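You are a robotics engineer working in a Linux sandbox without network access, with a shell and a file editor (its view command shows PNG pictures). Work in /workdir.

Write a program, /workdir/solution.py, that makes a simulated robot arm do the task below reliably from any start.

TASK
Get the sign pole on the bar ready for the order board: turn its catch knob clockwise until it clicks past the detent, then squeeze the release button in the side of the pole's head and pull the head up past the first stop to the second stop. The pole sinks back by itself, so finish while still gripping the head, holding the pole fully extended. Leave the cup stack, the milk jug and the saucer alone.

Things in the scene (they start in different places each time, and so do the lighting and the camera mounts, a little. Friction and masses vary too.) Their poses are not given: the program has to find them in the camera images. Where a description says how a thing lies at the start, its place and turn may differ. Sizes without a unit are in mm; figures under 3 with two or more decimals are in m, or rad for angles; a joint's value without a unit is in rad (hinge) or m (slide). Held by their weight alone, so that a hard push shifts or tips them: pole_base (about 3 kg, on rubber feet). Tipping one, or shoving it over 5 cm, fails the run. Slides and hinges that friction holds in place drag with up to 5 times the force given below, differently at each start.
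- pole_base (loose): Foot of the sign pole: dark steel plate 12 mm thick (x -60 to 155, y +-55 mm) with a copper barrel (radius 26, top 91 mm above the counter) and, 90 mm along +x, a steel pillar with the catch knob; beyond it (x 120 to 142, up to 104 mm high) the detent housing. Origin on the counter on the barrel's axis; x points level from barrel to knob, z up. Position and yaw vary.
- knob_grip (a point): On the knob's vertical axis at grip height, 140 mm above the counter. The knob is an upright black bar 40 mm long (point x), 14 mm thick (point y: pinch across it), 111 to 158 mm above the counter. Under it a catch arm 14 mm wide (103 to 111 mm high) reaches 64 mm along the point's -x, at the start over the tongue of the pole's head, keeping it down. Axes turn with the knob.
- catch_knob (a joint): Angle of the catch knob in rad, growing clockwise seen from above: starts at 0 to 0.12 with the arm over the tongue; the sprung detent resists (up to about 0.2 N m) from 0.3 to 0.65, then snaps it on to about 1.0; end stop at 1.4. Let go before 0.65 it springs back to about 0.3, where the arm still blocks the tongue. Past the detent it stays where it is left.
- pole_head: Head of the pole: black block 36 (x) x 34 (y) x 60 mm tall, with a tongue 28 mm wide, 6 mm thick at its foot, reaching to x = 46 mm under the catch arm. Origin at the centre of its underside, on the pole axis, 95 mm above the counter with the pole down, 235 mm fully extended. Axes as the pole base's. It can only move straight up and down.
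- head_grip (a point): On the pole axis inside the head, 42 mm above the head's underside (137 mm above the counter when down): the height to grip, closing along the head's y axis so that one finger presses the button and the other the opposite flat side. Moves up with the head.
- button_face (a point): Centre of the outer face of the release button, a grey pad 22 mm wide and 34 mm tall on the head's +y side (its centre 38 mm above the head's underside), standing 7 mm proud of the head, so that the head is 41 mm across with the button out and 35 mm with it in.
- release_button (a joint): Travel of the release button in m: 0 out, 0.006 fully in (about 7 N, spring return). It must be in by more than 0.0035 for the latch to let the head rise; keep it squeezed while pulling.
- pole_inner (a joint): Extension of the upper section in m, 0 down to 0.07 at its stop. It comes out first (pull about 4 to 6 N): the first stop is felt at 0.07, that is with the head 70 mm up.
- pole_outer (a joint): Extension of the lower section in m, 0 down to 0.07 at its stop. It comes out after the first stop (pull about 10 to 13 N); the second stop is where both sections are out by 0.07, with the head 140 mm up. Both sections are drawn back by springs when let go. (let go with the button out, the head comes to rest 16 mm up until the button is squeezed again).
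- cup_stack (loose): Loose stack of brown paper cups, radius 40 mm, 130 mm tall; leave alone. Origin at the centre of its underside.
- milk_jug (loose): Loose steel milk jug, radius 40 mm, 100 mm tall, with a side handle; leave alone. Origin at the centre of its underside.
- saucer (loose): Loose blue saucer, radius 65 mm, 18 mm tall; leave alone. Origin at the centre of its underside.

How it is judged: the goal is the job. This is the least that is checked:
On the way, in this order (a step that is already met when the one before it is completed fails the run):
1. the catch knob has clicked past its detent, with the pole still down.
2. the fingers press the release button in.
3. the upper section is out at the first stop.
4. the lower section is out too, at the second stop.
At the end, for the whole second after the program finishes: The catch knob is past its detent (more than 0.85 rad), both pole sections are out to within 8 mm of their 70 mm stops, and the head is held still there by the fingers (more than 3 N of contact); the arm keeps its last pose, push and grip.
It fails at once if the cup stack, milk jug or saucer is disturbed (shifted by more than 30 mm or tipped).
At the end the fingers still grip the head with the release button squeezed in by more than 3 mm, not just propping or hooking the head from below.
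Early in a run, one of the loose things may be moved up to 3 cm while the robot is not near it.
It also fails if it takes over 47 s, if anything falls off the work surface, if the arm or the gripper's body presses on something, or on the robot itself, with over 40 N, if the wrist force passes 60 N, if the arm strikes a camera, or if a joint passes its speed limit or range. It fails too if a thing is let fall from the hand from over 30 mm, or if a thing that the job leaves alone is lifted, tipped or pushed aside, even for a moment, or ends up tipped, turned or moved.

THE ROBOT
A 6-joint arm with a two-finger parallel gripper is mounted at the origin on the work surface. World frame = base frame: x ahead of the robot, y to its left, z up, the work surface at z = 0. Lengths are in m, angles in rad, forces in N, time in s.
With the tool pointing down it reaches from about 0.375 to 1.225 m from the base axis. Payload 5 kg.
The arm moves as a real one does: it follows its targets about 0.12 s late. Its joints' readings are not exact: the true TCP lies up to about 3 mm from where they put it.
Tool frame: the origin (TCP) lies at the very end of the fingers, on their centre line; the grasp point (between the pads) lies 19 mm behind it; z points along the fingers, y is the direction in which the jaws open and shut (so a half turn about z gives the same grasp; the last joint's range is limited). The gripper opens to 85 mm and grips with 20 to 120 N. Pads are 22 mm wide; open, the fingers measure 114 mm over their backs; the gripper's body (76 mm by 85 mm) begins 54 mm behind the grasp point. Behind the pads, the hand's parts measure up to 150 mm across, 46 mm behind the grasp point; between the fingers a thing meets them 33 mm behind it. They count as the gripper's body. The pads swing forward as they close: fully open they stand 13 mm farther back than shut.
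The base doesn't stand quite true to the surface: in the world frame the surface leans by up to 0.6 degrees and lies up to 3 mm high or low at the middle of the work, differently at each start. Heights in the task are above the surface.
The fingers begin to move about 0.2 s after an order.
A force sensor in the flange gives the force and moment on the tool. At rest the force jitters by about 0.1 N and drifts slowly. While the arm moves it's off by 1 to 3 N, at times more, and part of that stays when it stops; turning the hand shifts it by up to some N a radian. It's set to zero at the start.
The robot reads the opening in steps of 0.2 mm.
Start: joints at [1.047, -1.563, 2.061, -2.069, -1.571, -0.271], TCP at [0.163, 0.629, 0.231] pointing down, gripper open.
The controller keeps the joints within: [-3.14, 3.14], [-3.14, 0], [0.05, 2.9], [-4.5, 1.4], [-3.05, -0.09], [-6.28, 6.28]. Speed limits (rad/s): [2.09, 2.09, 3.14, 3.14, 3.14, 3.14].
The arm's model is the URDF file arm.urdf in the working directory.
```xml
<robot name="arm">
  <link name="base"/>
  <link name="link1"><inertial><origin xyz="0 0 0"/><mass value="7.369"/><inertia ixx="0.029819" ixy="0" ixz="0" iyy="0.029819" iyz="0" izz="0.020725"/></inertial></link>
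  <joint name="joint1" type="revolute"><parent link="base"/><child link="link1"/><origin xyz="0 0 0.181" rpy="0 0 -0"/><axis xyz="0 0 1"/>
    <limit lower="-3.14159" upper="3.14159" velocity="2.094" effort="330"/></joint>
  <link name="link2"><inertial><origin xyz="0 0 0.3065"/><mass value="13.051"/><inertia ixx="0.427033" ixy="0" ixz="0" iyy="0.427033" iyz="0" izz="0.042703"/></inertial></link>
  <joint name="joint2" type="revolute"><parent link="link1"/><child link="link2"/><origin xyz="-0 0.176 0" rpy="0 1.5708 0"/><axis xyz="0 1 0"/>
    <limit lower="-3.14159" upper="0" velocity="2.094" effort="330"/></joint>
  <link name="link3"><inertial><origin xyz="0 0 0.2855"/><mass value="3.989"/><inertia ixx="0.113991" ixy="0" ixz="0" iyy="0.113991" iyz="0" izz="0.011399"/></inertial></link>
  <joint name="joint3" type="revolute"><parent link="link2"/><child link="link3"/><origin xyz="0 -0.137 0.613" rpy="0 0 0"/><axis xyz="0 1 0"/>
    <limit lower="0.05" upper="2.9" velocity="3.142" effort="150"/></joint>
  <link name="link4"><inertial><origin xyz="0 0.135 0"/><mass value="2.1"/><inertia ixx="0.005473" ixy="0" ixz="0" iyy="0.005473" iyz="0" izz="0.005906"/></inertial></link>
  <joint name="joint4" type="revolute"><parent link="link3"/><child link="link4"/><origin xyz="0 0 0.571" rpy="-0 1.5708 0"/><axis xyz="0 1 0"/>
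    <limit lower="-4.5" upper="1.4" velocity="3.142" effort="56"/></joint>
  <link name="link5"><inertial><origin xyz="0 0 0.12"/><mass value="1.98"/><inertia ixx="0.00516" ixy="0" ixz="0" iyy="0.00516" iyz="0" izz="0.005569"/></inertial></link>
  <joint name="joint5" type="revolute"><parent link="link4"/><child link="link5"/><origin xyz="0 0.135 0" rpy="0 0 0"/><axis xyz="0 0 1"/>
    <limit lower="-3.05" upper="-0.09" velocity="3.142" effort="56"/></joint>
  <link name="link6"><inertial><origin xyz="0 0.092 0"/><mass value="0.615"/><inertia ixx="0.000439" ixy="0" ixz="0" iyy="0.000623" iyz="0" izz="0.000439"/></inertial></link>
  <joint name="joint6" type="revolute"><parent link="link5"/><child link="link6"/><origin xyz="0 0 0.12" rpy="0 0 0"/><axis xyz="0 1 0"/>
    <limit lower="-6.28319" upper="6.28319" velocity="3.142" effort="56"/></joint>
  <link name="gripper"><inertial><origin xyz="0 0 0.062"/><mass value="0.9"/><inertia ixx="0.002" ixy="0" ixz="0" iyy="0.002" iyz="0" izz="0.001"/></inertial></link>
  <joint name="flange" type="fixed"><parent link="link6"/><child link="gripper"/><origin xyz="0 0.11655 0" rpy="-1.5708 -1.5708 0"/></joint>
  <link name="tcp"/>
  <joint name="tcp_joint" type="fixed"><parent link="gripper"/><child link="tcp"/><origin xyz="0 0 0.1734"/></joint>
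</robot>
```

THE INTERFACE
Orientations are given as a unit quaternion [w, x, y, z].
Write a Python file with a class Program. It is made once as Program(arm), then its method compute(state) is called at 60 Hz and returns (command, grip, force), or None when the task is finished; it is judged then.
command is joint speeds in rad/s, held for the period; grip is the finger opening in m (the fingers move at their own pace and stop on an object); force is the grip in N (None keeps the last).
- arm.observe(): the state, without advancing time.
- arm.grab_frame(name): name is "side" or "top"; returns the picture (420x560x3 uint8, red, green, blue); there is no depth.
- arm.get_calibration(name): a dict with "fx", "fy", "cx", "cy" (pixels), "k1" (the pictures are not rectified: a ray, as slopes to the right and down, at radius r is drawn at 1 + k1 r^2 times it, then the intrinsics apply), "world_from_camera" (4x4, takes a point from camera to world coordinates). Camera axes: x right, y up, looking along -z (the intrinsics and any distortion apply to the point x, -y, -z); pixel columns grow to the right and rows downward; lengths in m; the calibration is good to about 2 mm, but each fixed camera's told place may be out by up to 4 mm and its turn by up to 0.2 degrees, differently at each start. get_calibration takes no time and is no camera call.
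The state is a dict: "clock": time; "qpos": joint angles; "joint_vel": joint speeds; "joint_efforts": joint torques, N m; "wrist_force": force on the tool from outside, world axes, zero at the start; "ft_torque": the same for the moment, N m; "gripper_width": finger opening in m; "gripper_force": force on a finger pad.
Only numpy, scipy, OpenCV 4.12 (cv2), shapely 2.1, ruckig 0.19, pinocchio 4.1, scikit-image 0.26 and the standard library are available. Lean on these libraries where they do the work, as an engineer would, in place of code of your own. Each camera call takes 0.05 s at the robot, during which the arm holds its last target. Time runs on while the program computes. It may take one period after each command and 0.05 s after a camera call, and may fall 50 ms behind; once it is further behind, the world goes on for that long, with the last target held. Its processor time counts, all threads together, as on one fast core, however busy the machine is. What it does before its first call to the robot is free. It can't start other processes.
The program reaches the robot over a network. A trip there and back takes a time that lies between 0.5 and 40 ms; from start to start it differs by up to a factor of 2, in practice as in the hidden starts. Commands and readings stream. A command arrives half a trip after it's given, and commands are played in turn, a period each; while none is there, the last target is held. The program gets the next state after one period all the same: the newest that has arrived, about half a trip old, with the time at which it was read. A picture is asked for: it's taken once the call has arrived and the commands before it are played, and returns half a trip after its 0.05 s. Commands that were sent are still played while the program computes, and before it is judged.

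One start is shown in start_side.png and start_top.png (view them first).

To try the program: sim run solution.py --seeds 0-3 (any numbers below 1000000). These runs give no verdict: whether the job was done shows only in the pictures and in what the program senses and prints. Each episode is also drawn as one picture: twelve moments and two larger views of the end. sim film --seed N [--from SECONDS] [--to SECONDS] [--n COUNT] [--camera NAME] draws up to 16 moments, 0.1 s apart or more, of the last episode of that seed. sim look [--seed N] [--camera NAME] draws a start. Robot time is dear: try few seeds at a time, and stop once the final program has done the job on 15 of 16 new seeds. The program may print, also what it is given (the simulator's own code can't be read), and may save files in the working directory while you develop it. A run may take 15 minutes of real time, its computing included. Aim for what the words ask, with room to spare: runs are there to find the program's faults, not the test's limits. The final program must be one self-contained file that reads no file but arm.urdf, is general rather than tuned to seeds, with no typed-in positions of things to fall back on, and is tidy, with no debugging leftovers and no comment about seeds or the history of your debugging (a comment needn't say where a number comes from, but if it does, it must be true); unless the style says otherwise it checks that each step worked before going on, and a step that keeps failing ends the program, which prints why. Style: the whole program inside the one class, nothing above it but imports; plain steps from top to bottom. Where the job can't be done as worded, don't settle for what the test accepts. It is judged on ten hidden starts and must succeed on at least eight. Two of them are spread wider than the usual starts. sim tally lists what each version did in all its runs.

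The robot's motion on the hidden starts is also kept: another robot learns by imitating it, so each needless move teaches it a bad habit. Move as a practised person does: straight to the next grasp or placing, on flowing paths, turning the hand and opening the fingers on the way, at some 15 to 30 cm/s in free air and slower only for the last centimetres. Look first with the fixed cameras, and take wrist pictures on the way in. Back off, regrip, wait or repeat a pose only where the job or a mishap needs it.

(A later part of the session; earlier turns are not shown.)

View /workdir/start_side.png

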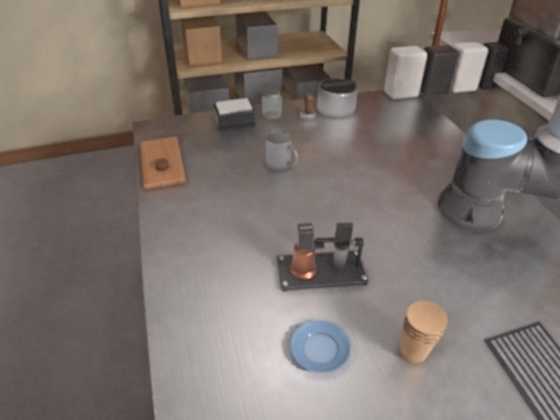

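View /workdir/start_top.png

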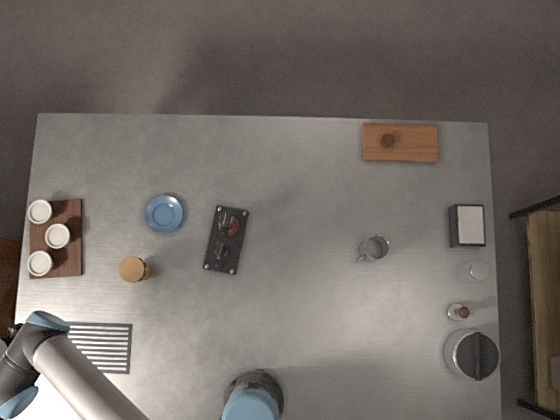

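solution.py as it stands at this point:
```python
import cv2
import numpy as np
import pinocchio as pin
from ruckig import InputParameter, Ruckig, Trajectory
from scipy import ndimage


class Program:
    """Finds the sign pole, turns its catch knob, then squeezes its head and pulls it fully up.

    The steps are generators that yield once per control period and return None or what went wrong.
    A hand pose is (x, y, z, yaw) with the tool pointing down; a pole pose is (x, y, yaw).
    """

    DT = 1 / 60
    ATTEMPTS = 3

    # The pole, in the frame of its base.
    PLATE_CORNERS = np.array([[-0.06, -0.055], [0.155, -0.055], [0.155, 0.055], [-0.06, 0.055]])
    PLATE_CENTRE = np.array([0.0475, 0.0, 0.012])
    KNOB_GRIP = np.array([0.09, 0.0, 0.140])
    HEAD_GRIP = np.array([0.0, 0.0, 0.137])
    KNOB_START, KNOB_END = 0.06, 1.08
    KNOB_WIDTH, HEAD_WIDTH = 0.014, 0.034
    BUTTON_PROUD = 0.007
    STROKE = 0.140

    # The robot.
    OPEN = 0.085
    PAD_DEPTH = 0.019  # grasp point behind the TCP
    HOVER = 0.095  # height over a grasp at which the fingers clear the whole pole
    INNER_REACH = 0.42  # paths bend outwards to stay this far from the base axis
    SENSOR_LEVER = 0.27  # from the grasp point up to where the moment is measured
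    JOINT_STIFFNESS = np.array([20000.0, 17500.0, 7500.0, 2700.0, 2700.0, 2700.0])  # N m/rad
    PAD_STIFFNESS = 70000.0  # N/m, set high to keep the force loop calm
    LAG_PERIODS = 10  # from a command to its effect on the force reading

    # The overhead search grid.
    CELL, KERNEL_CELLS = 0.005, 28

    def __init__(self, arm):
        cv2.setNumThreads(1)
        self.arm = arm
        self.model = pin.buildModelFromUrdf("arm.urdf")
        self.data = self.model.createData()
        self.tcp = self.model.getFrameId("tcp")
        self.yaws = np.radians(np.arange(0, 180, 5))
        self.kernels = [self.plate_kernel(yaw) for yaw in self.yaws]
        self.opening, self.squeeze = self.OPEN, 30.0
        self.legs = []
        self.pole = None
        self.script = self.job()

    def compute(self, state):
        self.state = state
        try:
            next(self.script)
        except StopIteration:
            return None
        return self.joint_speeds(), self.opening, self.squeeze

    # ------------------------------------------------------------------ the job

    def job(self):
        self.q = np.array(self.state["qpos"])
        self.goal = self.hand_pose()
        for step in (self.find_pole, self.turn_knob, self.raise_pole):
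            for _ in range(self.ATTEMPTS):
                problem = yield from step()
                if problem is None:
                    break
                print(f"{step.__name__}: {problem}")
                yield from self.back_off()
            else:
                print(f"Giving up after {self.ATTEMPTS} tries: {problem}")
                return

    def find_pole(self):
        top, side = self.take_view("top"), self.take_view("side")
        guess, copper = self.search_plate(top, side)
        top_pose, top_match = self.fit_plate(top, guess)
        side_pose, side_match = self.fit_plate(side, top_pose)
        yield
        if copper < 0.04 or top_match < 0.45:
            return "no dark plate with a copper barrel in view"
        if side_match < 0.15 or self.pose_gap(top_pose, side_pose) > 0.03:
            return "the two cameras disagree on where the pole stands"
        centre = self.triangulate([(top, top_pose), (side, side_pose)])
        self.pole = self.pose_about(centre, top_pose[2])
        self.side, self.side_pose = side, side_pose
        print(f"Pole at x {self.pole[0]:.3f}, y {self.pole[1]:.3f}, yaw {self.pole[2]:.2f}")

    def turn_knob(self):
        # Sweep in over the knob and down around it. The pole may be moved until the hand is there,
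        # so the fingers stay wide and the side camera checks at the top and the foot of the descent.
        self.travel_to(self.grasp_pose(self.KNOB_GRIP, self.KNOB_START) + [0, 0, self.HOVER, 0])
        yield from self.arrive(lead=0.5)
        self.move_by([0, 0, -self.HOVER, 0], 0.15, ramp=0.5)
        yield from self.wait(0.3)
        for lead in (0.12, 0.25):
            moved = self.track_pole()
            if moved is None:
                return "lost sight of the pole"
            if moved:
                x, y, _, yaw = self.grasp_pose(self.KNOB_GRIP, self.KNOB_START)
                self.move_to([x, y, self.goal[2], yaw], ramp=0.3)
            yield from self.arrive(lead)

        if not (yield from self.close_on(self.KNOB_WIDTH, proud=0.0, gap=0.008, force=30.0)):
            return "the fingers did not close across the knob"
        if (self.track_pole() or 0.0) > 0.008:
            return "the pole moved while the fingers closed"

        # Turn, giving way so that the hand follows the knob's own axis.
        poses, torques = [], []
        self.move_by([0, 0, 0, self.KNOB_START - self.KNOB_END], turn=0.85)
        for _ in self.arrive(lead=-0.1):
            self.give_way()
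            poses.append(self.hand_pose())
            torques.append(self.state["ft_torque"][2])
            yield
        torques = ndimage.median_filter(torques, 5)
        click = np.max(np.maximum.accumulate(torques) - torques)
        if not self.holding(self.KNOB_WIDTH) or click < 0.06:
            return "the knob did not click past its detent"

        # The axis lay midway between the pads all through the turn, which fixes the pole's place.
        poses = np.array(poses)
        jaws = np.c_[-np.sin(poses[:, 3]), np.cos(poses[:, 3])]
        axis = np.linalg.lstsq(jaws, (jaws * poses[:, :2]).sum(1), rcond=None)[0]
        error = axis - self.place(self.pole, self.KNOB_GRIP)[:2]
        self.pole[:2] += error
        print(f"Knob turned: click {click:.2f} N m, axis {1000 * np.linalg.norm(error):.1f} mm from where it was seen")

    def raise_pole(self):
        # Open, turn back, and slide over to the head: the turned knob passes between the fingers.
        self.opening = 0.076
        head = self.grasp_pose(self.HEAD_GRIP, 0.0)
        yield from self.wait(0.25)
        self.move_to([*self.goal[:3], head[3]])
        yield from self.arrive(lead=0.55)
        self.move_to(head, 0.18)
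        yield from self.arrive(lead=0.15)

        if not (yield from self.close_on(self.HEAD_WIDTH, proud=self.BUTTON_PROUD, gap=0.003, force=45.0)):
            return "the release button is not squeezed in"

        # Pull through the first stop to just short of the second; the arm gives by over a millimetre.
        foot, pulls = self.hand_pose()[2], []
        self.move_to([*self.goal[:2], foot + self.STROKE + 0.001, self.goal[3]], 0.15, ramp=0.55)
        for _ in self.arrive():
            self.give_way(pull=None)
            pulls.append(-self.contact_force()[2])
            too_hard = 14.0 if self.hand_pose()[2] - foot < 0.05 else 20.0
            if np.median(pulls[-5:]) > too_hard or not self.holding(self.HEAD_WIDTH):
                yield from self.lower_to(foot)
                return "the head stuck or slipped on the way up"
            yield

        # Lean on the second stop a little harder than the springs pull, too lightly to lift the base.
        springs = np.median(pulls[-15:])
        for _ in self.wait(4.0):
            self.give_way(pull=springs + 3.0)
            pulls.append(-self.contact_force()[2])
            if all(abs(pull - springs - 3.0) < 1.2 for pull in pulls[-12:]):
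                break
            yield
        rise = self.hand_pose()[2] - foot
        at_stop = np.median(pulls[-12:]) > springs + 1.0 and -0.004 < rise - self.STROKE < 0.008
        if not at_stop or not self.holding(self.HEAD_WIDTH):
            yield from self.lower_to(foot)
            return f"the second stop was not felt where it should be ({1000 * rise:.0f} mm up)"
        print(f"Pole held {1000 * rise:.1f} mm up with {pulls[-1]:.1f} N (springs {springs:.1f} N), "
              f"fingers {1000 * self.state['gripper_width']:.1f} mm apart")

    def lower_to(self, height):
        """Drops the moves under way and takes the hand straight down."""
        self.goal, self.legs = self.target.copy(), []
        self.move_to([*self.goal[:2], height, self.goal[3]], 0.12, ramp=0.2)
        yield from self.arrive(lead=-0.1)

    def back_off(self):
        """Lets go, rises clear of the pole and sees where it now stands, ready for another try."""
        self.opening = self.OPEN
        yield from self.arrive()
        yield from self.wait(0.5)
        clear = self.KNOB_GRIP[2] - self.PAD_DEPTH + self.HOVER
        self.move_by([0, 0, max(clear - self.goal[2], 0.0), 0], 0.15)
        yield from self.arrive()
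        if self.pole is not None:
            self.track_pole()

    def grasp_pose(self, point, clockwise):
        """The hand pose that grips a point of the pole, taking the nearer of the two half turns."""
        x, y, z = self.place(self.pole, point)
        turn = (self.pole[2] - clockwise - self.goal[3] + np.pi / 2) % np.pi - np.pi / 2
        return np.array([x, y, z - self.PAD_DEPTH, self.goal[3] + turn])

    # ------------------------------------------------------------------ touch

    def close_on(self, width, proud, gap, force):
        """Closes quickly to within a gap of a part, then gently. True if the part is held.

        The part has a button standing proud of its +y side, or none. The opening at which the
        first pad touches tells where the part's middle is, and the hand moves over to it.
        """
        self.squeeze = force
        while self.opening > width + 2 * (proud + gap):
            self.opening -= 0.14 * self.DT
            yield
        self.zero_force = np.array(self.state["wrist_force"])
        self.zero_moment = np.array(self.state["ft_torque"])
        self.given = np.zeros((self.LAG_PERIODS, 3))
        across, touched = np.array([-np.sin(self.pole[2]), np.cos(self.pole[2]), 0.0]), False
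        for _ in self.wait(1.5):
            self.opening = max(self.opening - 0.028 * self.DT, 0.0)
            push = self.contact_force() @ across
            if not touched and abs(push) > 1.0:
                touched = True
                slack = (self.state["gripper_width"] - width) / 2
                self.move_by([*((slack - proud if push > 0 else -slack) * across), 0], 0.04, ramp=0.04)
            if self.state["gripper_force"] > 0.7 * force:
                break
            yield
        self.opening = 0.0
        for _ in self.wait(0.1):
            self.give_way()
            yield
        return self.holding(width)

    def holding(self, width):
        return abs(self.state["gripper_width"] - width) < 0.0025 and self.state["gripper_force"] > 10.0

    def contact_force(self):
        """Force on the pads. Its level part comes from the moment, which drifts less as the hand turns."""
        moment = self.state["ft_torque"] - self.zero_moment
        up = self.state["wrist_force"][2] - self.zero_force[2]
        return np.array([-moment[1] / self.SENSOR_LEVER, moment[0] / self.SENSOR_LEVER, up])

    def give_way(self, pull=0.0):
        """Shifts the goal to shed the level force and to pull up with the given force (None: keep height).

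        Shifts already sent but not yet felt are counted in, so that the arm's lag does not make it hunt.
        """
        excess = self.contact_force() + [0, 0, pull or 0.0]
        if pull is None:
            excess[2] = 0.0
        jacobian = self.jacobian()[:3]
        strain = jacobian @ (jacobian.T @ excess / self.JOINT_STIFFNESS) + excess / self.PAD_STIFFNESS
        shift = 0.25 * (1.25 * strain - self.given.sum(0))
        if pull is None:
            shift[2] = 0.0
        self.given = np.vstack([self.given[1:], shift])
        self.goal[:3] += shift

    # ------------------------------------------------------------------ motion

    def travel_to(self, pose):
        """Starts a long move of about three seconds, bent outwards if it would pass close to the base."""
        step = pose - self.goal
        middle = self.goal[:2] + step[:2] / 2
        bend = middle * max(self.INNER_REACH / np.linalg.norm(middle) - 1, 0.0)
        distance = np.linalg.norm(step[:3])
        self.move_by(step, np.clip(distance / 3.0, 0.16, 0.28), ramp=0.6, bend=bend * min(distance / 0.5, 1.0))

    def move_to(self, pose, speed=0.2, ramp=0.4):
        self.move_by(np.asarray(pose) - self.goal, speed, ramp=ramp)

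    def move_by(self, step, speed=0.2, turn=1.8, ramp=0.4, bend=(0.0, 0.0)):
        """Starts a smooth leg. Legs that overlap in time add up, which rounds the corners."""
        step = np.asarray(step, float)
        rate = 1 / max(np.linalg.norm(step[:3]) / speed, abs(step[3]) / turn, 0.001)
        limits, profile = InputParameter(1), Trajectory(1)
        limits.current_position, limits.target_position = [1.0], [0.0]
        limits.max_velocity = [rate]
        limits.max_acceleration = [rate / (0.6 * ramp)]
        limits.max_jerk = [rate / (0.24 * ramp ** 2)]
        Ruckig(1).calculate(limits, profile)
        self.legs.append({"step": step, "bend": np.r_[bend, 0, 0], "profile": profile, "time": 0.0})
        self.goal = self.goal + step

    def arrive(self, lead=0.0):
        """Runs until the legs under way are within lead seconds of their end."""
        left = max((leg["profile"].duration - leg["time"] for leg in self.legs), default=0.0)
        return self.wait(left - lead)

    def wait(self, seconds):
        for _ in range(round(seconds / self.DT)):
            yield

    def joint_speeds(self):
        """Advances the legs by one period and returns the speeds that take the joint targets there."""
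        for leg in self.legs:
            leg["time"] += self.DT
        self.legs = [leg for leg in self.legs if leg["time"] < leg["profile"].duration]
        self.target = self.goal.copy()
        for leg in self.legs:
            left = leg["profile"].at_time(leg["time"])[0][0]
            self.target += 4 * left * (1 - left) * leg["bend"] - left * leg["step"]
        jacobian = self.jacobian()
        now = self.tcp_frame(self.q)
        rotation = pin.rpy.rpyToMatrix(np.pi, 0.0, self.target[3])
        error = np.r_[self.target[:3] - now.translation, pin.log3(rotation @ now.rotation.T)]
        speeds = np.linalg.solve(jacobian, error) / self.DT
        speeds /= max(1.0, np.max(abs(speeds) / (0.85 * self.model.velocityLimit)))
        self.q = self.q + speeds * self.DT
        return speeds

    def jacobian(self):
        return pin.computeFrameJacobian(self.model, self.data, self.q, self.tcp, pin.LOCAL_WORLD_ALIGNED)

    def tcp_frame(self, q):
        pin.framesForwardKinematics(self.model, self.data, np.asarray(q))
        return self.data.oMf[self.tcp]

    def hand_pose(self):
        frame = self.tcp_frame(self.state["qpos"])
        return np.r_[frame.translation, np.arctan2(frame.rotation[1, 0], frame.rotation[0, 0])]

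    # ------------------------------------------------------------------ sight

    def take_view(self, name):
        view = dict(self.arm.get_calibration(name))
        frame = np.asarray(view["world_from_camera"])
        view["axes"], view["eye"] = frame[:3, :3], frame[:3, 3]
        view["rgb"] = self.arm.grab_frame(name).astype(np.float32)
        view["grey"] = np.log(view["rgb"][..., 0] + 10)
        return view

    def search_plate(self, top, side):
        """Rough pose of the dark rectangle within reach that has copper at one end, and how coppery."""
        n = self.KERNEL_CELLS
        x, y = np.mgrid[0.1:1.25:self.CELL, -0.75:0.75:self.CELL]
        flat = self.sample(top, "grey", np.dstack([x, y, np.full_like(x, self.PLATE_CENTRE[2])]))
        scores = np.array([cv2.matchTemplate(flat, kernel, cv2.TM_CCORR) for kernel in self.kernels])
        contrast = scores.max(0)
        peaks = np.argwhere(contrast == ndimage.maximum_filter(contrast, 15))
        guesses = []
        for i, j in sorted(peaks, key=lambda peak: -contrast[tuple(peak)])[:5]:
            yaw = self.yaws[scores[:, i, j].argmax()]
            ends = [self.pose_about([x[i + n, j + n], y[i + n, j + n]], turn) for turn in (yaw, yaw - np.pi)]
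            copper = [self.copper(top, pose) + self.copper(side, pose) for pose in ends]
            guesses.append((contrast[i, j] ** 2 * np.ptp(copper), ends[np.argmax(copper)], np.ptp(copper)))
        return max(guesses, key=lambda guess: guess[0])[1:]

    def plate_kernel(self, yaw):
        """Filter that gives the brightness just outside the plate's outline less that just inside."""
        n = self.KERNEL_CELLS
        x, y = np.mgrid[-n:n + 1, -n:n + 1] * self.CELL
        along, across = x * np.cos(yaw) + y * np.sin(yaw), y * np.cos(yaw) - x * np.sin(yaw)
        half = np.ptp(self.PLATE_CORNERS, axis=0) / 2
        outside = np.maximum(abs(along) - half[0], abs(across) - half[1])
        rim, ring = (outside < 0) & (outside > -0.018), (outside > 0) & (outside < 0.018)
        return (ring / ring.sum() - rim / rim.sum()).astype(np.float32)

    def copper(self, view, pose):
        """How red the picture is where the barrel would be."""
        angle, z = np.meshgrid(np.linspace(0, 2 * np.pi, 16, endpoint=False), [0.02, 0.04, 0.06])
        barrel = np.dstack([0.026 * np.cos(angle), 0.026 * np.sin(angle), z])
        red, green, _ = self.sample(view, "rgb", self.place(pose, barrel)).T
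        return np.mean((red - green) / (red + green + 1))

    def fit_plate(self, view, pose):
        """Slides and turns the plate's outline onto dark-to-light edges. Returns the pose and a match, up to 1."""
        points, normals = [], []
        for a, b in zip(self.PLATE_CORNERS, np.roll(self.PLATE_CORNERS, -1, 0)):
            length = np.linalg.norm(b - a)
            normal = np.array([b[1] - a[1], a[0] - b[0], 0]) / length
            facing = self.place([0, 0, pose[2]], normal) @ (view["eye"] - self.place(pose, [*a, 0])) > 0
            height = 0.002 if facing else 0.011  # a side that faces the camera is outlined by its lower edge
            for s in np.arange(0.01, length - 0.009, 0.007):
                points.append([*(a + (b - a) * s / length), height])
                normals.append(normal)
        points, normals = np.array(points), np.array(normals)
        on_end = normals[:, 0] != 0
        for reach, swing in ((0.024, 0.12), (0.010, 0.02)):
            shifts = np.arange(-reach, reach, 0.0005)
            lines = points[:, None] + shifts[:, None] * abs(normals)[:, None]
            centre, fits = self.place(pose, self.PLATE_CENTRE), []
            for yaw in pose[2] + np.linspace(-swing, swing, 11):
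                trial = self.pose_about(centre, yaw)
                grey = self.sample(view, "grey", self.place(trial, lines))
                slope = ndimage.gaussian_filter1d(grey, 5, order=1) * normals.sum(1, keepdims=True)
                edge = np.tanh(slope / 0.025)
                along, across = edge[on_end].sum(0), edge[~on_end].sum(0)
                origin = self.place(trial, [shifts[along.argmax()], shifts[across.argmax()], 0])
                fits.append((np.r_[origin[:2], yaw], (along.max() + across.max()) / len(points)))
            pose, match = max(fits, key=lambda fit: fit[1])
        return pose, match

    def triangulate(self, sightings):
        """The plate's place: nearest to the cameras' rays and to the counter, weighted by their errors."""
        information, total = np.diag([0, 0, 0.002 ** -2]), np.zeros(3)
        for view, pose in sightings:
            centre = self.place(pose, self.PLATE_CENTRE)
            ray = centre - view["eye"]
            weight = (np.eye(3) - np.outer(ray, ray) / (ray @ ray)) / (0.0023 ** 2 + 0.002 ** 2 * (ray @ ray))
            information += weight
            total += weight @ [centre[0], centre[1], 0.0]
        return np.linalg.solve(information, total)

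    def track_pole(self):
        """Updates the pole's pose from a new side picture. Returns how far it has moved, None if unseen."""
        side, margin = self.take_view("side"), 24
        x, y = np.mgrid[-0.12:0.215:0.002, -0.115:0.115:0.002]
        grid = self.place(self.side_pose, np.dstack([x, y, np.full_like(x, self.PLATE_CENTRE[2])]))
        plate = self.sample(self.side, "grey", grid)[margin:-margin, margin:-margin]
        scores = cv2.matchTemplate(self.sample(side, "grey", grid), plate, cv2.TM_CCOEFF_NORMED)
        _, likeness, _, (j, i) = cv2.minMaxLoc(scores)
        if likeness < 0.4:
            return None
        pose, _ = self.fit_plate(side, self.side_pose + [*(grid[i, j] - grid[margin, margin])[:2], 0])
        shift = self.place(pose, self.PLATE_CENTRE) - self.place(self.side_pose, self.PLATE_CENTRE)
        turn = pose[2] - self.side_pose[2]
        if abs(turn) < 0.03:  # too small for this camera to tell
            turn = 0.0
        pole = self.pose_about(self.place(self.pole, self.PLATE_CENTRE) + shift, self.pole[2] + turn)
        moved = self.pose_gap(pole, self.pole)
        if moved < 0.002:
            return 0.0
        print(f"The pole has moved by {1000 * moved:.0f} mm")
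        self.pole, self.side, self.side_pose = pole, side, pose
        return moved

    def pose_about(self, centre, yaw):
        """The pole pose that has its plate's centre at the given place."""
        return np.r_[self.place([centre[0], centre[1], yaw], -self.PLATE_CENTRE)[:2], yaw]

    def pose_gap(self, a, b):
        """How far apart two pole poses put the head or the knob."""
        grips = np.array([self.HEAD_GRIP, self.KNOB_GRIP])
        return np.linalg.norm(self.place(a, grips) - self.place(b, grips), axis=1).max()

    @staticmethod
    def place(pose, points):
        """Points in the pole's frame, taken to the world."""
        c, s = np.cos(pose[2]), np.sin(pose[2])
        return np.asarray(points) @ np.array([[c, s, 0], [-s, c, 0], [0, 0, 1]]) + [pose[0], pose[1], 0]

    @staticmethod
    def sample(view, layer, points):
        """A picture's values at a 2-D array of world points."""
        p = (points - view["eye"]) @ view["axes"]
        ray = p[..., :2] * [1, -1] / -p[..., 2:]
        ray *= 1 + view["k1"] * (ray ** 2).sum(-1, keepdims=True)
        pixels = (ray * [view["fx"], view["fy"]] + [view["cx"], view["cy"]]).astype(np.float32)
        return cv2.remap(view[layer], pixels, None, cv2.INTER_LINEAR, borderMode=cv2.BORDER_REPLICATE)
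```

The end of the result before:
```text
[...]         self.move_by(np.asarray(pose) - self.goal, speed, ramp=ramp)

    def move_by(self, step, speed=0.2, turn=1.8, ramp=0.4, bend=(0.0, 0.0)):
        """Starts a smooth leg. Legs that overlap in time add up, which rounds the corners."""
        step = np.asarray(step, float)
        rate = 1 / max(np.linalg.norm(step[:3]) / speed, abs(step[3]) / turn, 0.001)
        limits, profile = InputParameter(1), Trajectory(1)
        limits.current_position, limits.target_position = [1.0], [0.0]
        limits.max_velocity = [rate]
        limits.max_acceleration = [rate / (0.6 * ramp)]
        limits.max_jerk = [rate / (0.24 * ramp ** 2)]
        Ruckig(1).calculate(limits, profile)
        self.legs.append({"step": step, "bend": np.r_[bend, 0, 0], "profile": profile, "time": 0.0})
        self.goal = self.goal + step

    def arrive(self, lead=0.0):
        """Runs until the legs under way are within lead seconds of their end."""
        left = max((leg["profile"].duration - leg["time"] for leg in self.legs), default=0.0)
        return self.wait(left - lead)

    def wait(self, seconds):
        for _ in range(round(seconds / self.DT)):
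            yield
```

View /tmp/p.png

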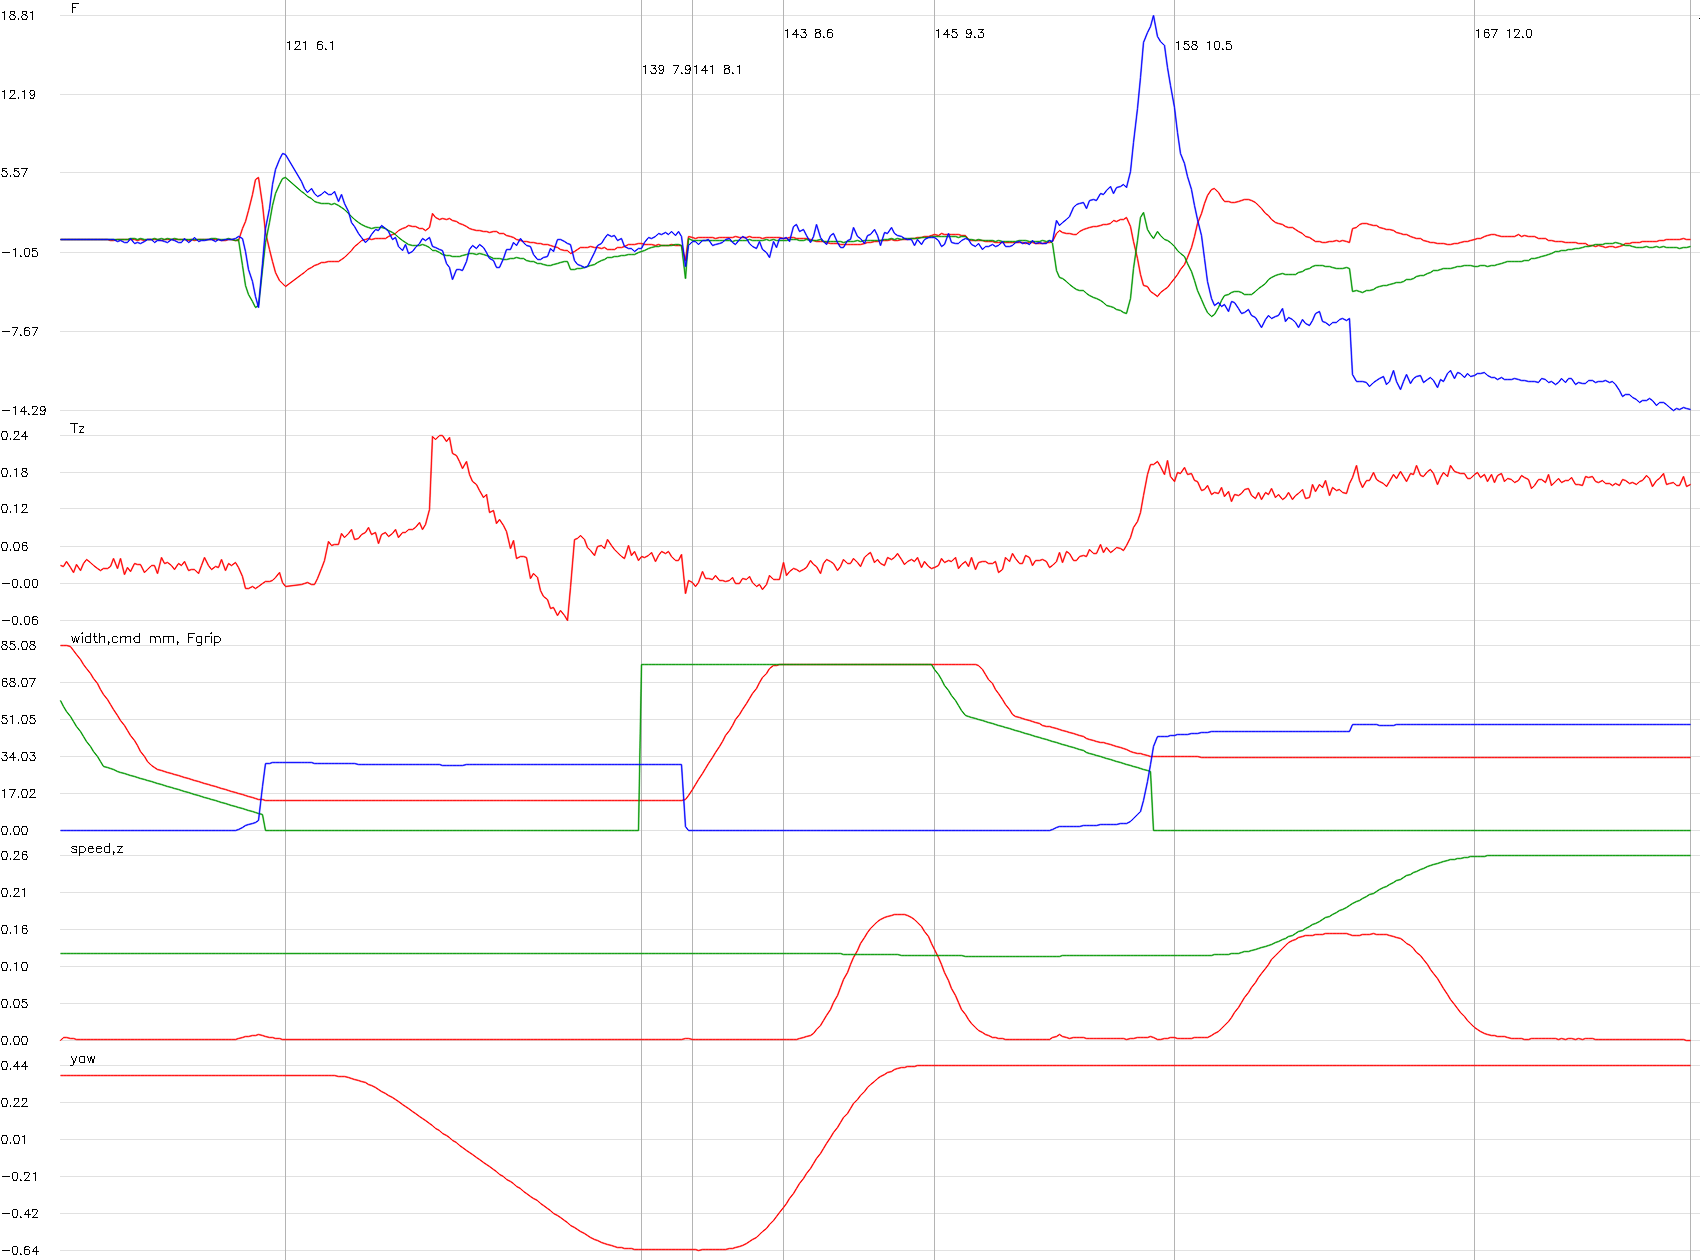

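```bash
cd /workdir; python3 - <<'E'
s=open('solution.py').read()
def rep(a,b):
    global s
    assert s.count(a)==1,a
    s=s.replace(a,b)
rep("if not touched and abs(push) > 1.0:","if not touched and abs(push) > 1.0 and self.state[\"gripper_force\"] > 0.2:")
rep("self.STROKE + 0.001,","self.STROKE + 0.0014,")
rep("to just short of the second; the arm gives by over a millimetre.","to just short of the second, allowing for the arm's give under the load.")
rep("# paths bend outwards to stay this far from the base axis","# a long move's midpoint is kept this far from the base axis")
rep("        # The axis lay midway","        # The knob's axis lay midway")
open('solution.py','w').write(s)
E
sim run solution.py --seeds 1000-1003; sim run solution.py --seeds 1004-1007
```

```text
seed 1000: ran (13.96 s)
  peaks (forces smoothed over 0.04 s; joint_speed as a share of its limit): {'wrist_N': 16.44, 'joint_speed': 0.57}
  printed:
    Pole at x 0.514, y 0.175, yaw -3.08
    The pole has moved by 26 mm
    Knob turned: click 0.20 N m, axis 3.8 mm from where it was seen
    Pole held 141.0 mm up with 13.4 N (springs 11.1 N), fingers 33.5 mm apart
seed 1001: ran (13.22 s)
  peaks (forces smoothed over 0.04 s; joint_speed as a share of its limit): {'wrist_N': 15.6, 'joint_speed': 0.56}
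  printed:
    Pole at x 0.675, y -0.074, yaw -2.85
    The pole has moved by 28 mm
    Knob turned: click 0.28 N m, axis 1.8 mm from where it was seen
    Pole held 140.6 mm up with 13.4 N (springs 10.7 N), fingers 33.5 mm apart
seed 1002: ran (13.55 s)
  peaks (forces smoothed over 0.04 s; joint_speed as a share of its limit): {'wrist_N': 16.67, 'joint_speed': 0.57}
  printed:
    Pole at x 0.493, y -0.172, yaw 2.46
    The pole has moved by 22 mm
    Knob turned: click 0.24 N m, axis 4.0 mm from where it was seen
    Pole held 140.8 mm up with 12.5 N (springs 10.7 N), fingers 33.7 mm apart
seed 1003: ran (13.47 s)
  peaks (forces smoothed over 0.04 s; joint_speed as a share of its limit): {'wrist_N': 18.12, 'joint_speed': 0.56}
  printed:
    Pole at x 0.570, y -0.154, yaw -2.83
    The pole has moved by 29 mm
    Knob turned: click 0.28 N m, axis 1.5 mm from where it was seen
    Pole held 140.8 mm up with 14.0 N (springs 11.2 N), fingers 33.5 mm apart
seed 1000 drawn, picture: /workdir/pics/film_21_1000.png
seed 1001 drawn, picture: /workdir/pics/film_21_1001.png
seed 1002 drawn, picture: /workdir/pics/film_21_1002.png
seed 1003 drawn, picture: /workdir/pics/film_21_1003.png
4 run
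seed 1004: ran (13.29 s, 0.06 s of it while the program computed)
  peaks (forces smoothed over 0.04 s; joint_speed as a share of its limit): {'wrist_N': 15.86, 'joint_speed': 0.56}
  printed:
    Pole at x 0.494, y -0.150, yaw 2.63
    The pole has moved by 28 mm
    Knob turned: click 0.27 N m, axis 6.6 mm from where it was seen
    Pole held 140.6 mm up with 15.0 N (springs 12.0 N), fingers 33.5 mm apart
seed 1005: ran (13.14 s)
  peaks (forces smoothed over 0.04 s; joint_speed as a share of its limit): {'wrist_N': 14.75, 'joint_speed': 0.57}
  printed:
    Pole at x 0.490, y 0.242, yaw -2.99
    The pole has moved by 19 mm
    Knob turned: click 0.26 N m, axis 4.0 mm from where it was seen
    Pole held 140.5 mm up with 14.4 N (springs 11.4 N), fingers 33.5 mm apart
seed 1006: ran (13.32 s)
  peaks (forces smoothed over 0.04 s; joint_speed as a share of its limit): {'wrist_N': 15.17, 'joint_speed': 0.57}
  printed:
    Pole at x 0.606, y 0.141, yaw 2.99
    The pole has moved by 24 mm
    Knob turned: click 0.30 N m, axis 3.2 mm from where it was seen
    Pole held 140.5 mm up with 12.9 N (springs 10.4 N), fingers 33.5 mm apart
seed 1007: ran (13.81 s, 0.05 s of it while the program computed)
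  peaks (forces smoothed over 0.04 s; joint_speed as a share of its limit): {'wrist_N': 14.79, 'joint_speed': 0.57}
  printed:
    Pole at x 0.563, y 0.095, yaw 2.95
    The pole has moved by 19 mm
    Knob turned: click 0.32 N m, axis 6.8 mm from where it was seen
    Pole held 140.7 mm up with 13.3 N (springs 11.1 N), fingers 33.5 mm apart
seed 1004 drawn, picture: /workdir/pics/film_25_1004.png
seed 1005 drawn, picture: /workdir/pics/film_25_1005.png
seed 1006 drawn, picture: /workdir/pics/film_25_1006.png
seed 1007 drawn, picture: /workdir/pics/film_25_1007.png
4 run
```

```bash
cd /workdir; sim run solution.py --seeds 1008-1011; sim run solution.py --seeds 1012-1015; sim tally | tail -4; python3 -c "
import cv2,glob,numpy as np
t=[]
for s in range(1000,1016):
    im=cv2.imread(glob.glob(f'pics/film_*_{s}.png')[0])[675:,600:]
    t.append(cv2.resize(im[60:420,130:470],None,fx=1.3,fy=1.3,interpolation=cv2.INTER_CUBIC))
cv2.imwrite('/tmp/r.png',np.vstack([np.hstack(t[i*4:i*4+4]) for i in range(4)]))"
```

View /tmp/r.png

```text
seed 1008: ran (13.57 s, 0.05 s of it while the program computed)
  peaks (forces smoothed over 0.04 s; joint_speed as a share of its limit): {'wrist_N': 16.59, 'joint_speed': 0.56}
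  printed:
    Pole at x 0.575, y 0.039, yaw -2.77
    The pole has moved by 18 mm
    Knob turned: click 0.28 N m, axis 6.7 mm from where it was seen
    Pole held 140.8 mm up with 13.1 N (springs 10.6 N), fingers 33.5 mm apart
seed 1009: ran (13.19 s)
  peaks (forces smoothed over 0.04 s; joint_speed as a share of its limit): {'wrist_N': 14.14, 'joint_speed': 0.57}
  printed:
    Pole at x 0.523, y -0.048, yaw 2.59
    The pole has moved by 27 mm
    Knob turned: click 0.26 N m, axis 1.6 mm from where it was seen
    Pole held 140.5 mm up with 13.5 N (springs 10.5 N), fingers 33.5 mm apart
seed 1010: ran (13.33 s)
  peaks (forces smoothed over 0.04 s; joint_speed as a share of its limit): {'wrist_N': 14.23, 'joint_speed': 0.56}
  printed:
    Pole at x 0.609, y -0.092, yaw -3.08
    The pole has moved by 26 mm
    Knob turned: click 0.28 N m, axis 2.9 mm from where it was seen
    Pole held 140.7 mm up with 11.9 N (springs 9.8 N), fingers 33.5 mm apart
seed 1011: ran (13.24 s)
  peaks (forces smoothed over 0.04 s; joint_speed as a share of its limit): {'wrist_N': 14.04, 'joint_speed': 0.57}
  printed:
    Pole at x 0.584, y -0.055, yaw 2.57
    The pole has moved by 27 mm
    Knob turned: click 0.27 N m, axis 2.9 mm from where it was seen
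    Pole held 140.5 mm up with 14.0 N (springs 11.1 N), fingers 33.5 mm apart
seed 1008 drawn, picture: /workdir/pics/film_29_1008.png
seed 1009 drawn, picture: /workdir/pics/film_29_1009.png
seed 1010 drawn, picture: /workdir/pics/film_29_1010.png
seed 1011 drawn, picture: /workdir/pics/film_29_1011.png
4 run
seed 1012: ran (13.66 s)
  peaks (forces smoothed over 0.04 s; joint_speed as a share of its limit): {'wrist_N': 15.36, 'joint_speed': 0.56}
  printed:
    Pole at x 0.561, y 0.100, yaw -2.88
    The pole has moved by 28 mm
    Knob turned: click 0.27 N m, axis 3.7 mm from where it was seen
    Pole held 141.0 mm up with 12.9 N (springs 10.3 N), fingers 33.5 mm apart
seed 1013: ran (13.39 s)
  peaks (forces smoothed over 0.04 s; joint_speed as a share of its limit): {'wrist_N': 17.17, 'joint_speed': 0.56}
  printed:
    Pole at x 0.604, y -0.181, yaw -3.03
    The pole has moved by 26 mm
    Knob turned: click 0.25 N m, axis 2.3 mm from where it was seen
    Pole held 140.6 mm up with 13.5 N (springs 10.5 N), fingers 33.5 mm apart
seed 1014: ran (13.66 s)
  peaks (forces smoothed over 0.04 s; joint_speed as a share of its limit): {'wrist_N': 18.4, 'joint_speed': 0.56}
  printed:
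    Pole at x 0.494, y 0.094, yaw -2.57
    The pole has moved by 27 mm
    Knob turned: click 0.26 N m, axis 1.7 mm from where it was seen
    Pole held 141.1 mm up with 13.2 N (springs 10.5 N), fingers 33.5 mm apart
seed 1015: ran (13.36 s)
  peaks (forces smoothed over 0.04 s; joint_speed as a share of its limit): {'wrist_N': 13.91, 'joint_speed': 0.57}
  printed:
    Pole at x 0.647, y -0.007, yaw 2.67
    The pole has moved by 25 mm
    Knob turned: click 0.31 N m, axis 2.4 mm from where it was seen
    Pole held 140.5 mm up with 13.6 N (springs 11.2 N), fingers 33.5 mm apart
seed 1012 drawn, picture: /workdir/pics/film_33_1012.png
seed 1013 drawn, picture: /workdir/pics/film_33_1013.png
seed 1014 drawn, picture: /workdir/pics/film_33_1014.png
seed 1015 drawn, picture: /workdir/pics/film_33_1015.png
4 run
version 5, dev.py: 7 runs, on seeds 7-10,46,60; peak wrist force 21 N, highest fall 0 mm, largest shift of a thing to be left alone 0 mm
version 6, mis1.py: 1 runs, on seeds 1; peak wrist force 20 N, highest fall 0 mm, largest shift of a thing to be left alone 0 mm
version 7, mis2.py: 1 runs, on seeds 8; peak wrist force 30 N, highest fall 0 mm, largest shift of a thing to be left alone 0 mm
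version 8, solution.py as it stands: 16 runs, on seeds 1000-1015; peak wrist force 18 N, highest fall 0 mm, largest shift of a thing to be left alone 0 mm
```

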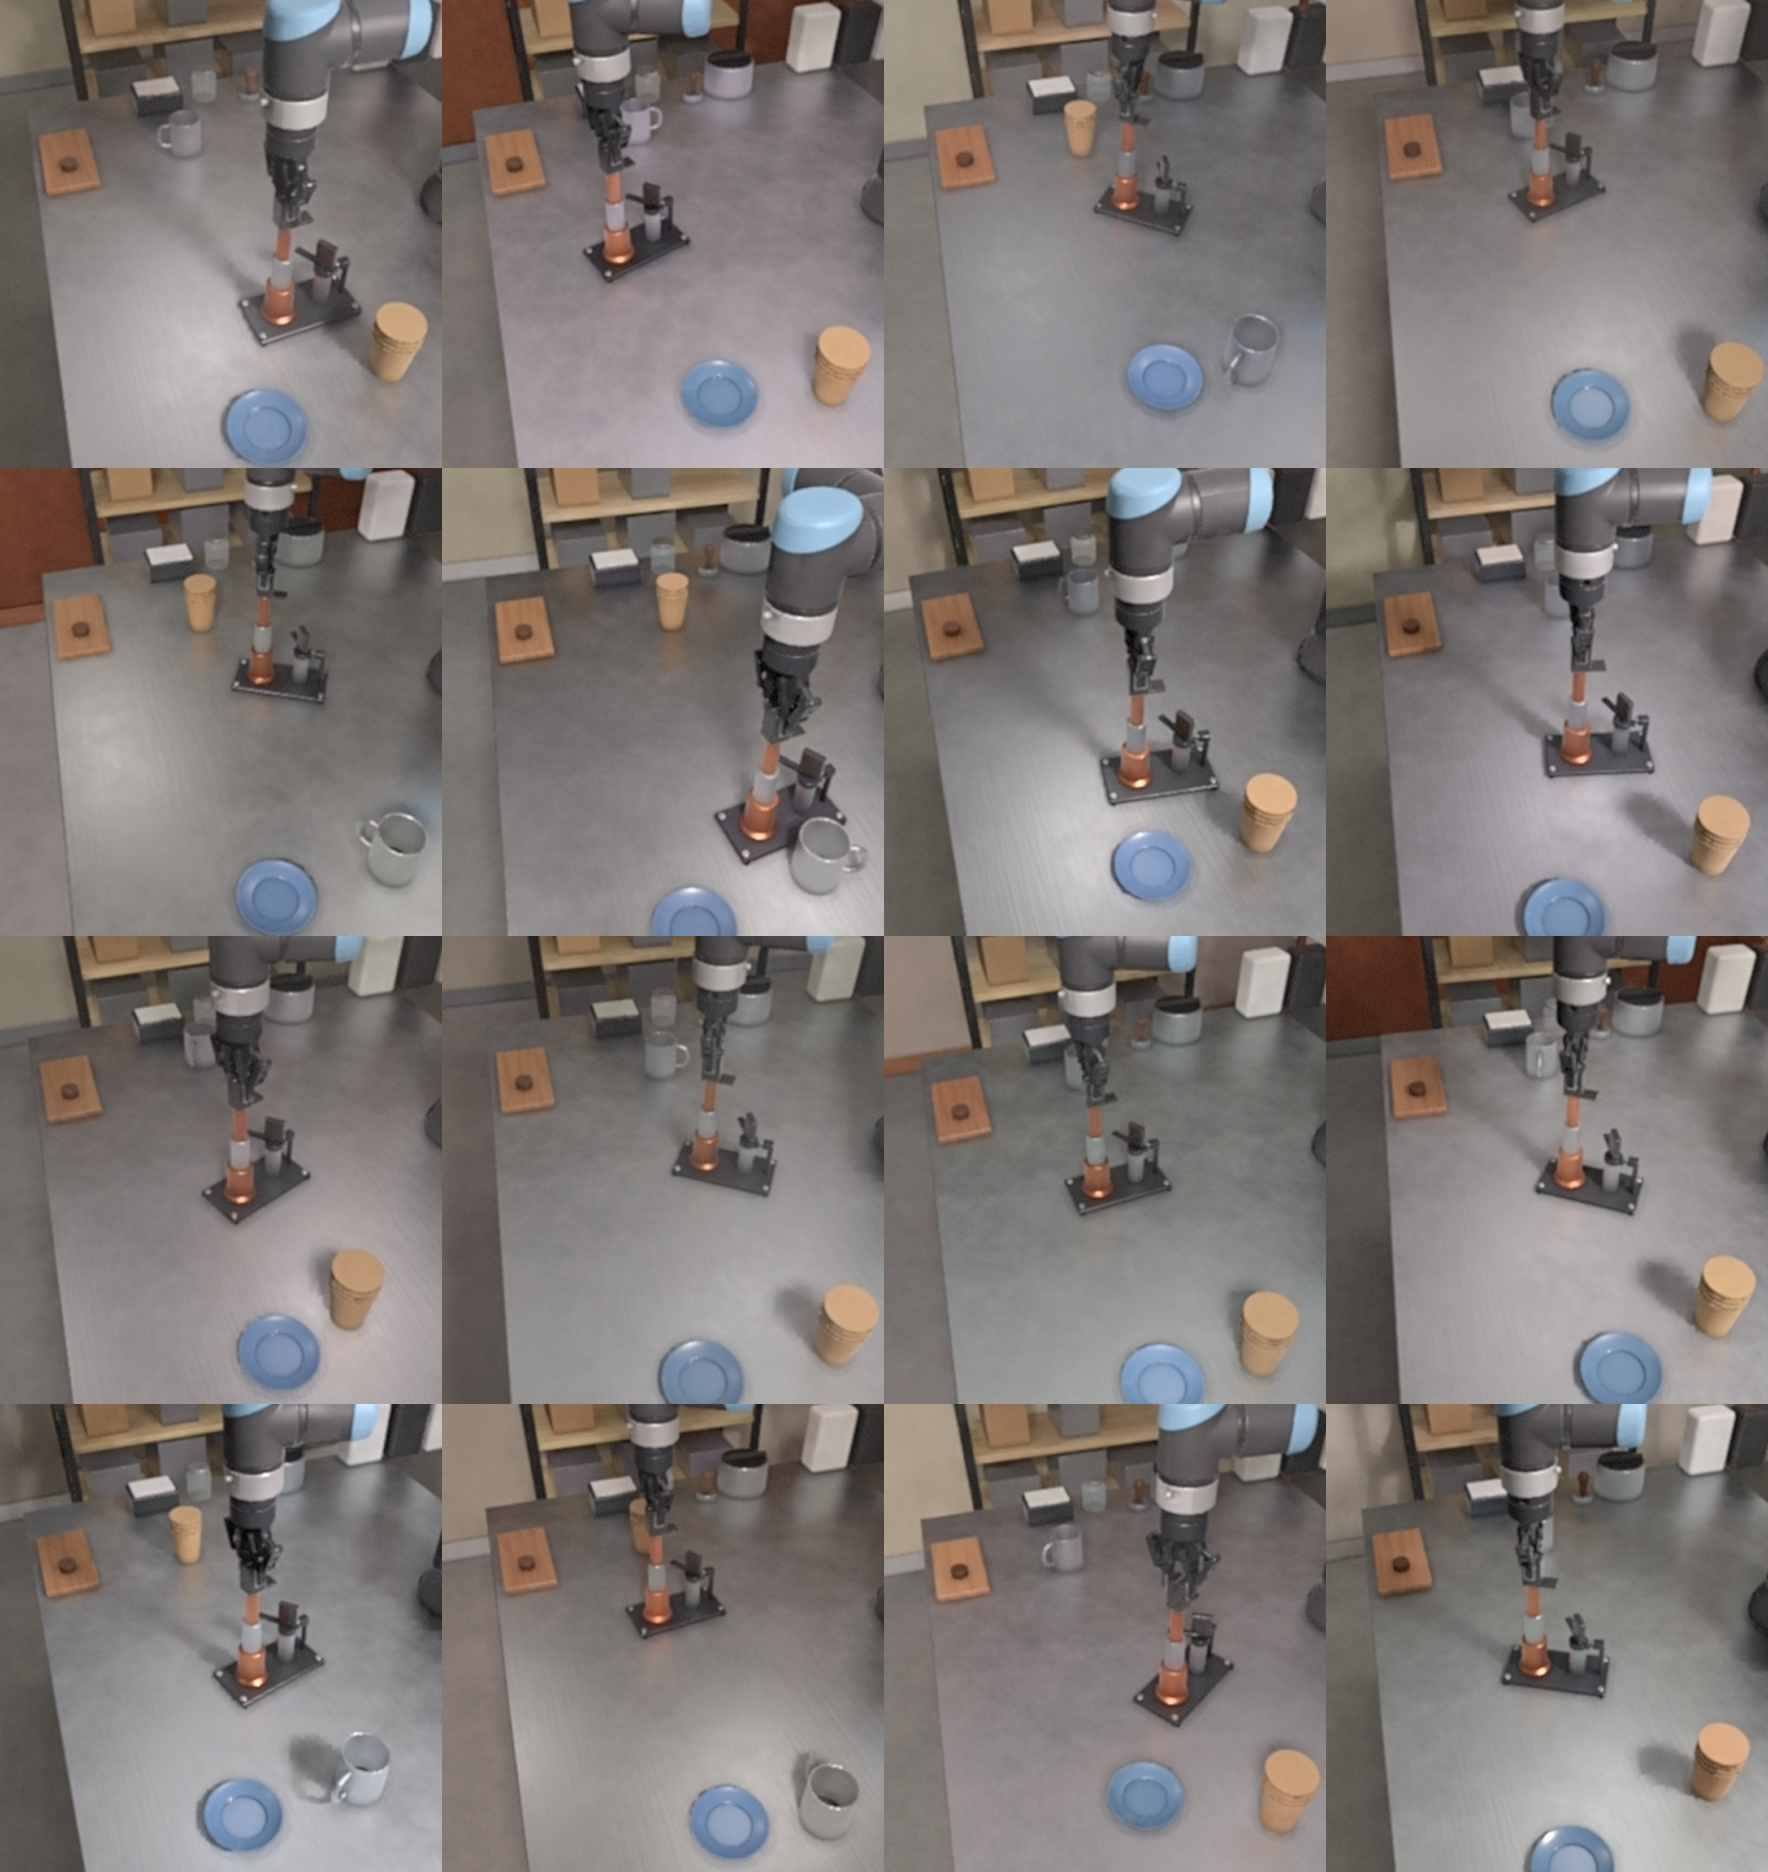

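```bash
cd /workdir; rm -rf t[0-9].py vis.py snap.py dev.py mis?.py plot.py clear.py data looks __pycache__; ls; sim tally
```

```text
arm.urdf
pics
solution.py
start_side.png
start_top.png
version 1, snap.py: 2 runs, on seeds 0-1; peak wrist force 0 N, highest fall 0 mm, largest shift of a thing to be left alone 0 mm
version 2, dev.py: 1 runs, on seeds 0; peak wrist force 56 N, highest fall 0 mm, largest shift of a thing to be left alone 0 mm
version 3, dev.py: 3 runs, on seeds 0-1; peak wrist force 33 N, highest fall 0 mm, largest shift of a thing to be left alone 0 mm
version 4, dev.py: 2 runs, on seeds 2-3; peak wrist force 15 N, highest fall 0 mm, largest shift of a thing to be left alone 0 mm
version 5, dev.py: 7 runs, on seeds 7-10,46,60; peak wrist force 21 N, highest fall 0 mm, largest shift of a thing to be left alone 0 mm
version 6, mis1.py: 1 runs, on seeds 1; peak wrist force 20 N, highest fall 0 mm, largest shift of a thing to be left alone 0 mm
version 7, mis2.py: 1 runs, on seeds 8; peak wrist force 30 N, highest fall 0 mm, largest shift of a thing to be left alone 0 mm
version 8, solution.py as it stands: 16 runs, on seeds 1000-1015; peak wrist force 18 N, highest fall 0 mm, largest shift of a thing to be left alone 0 mm
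```

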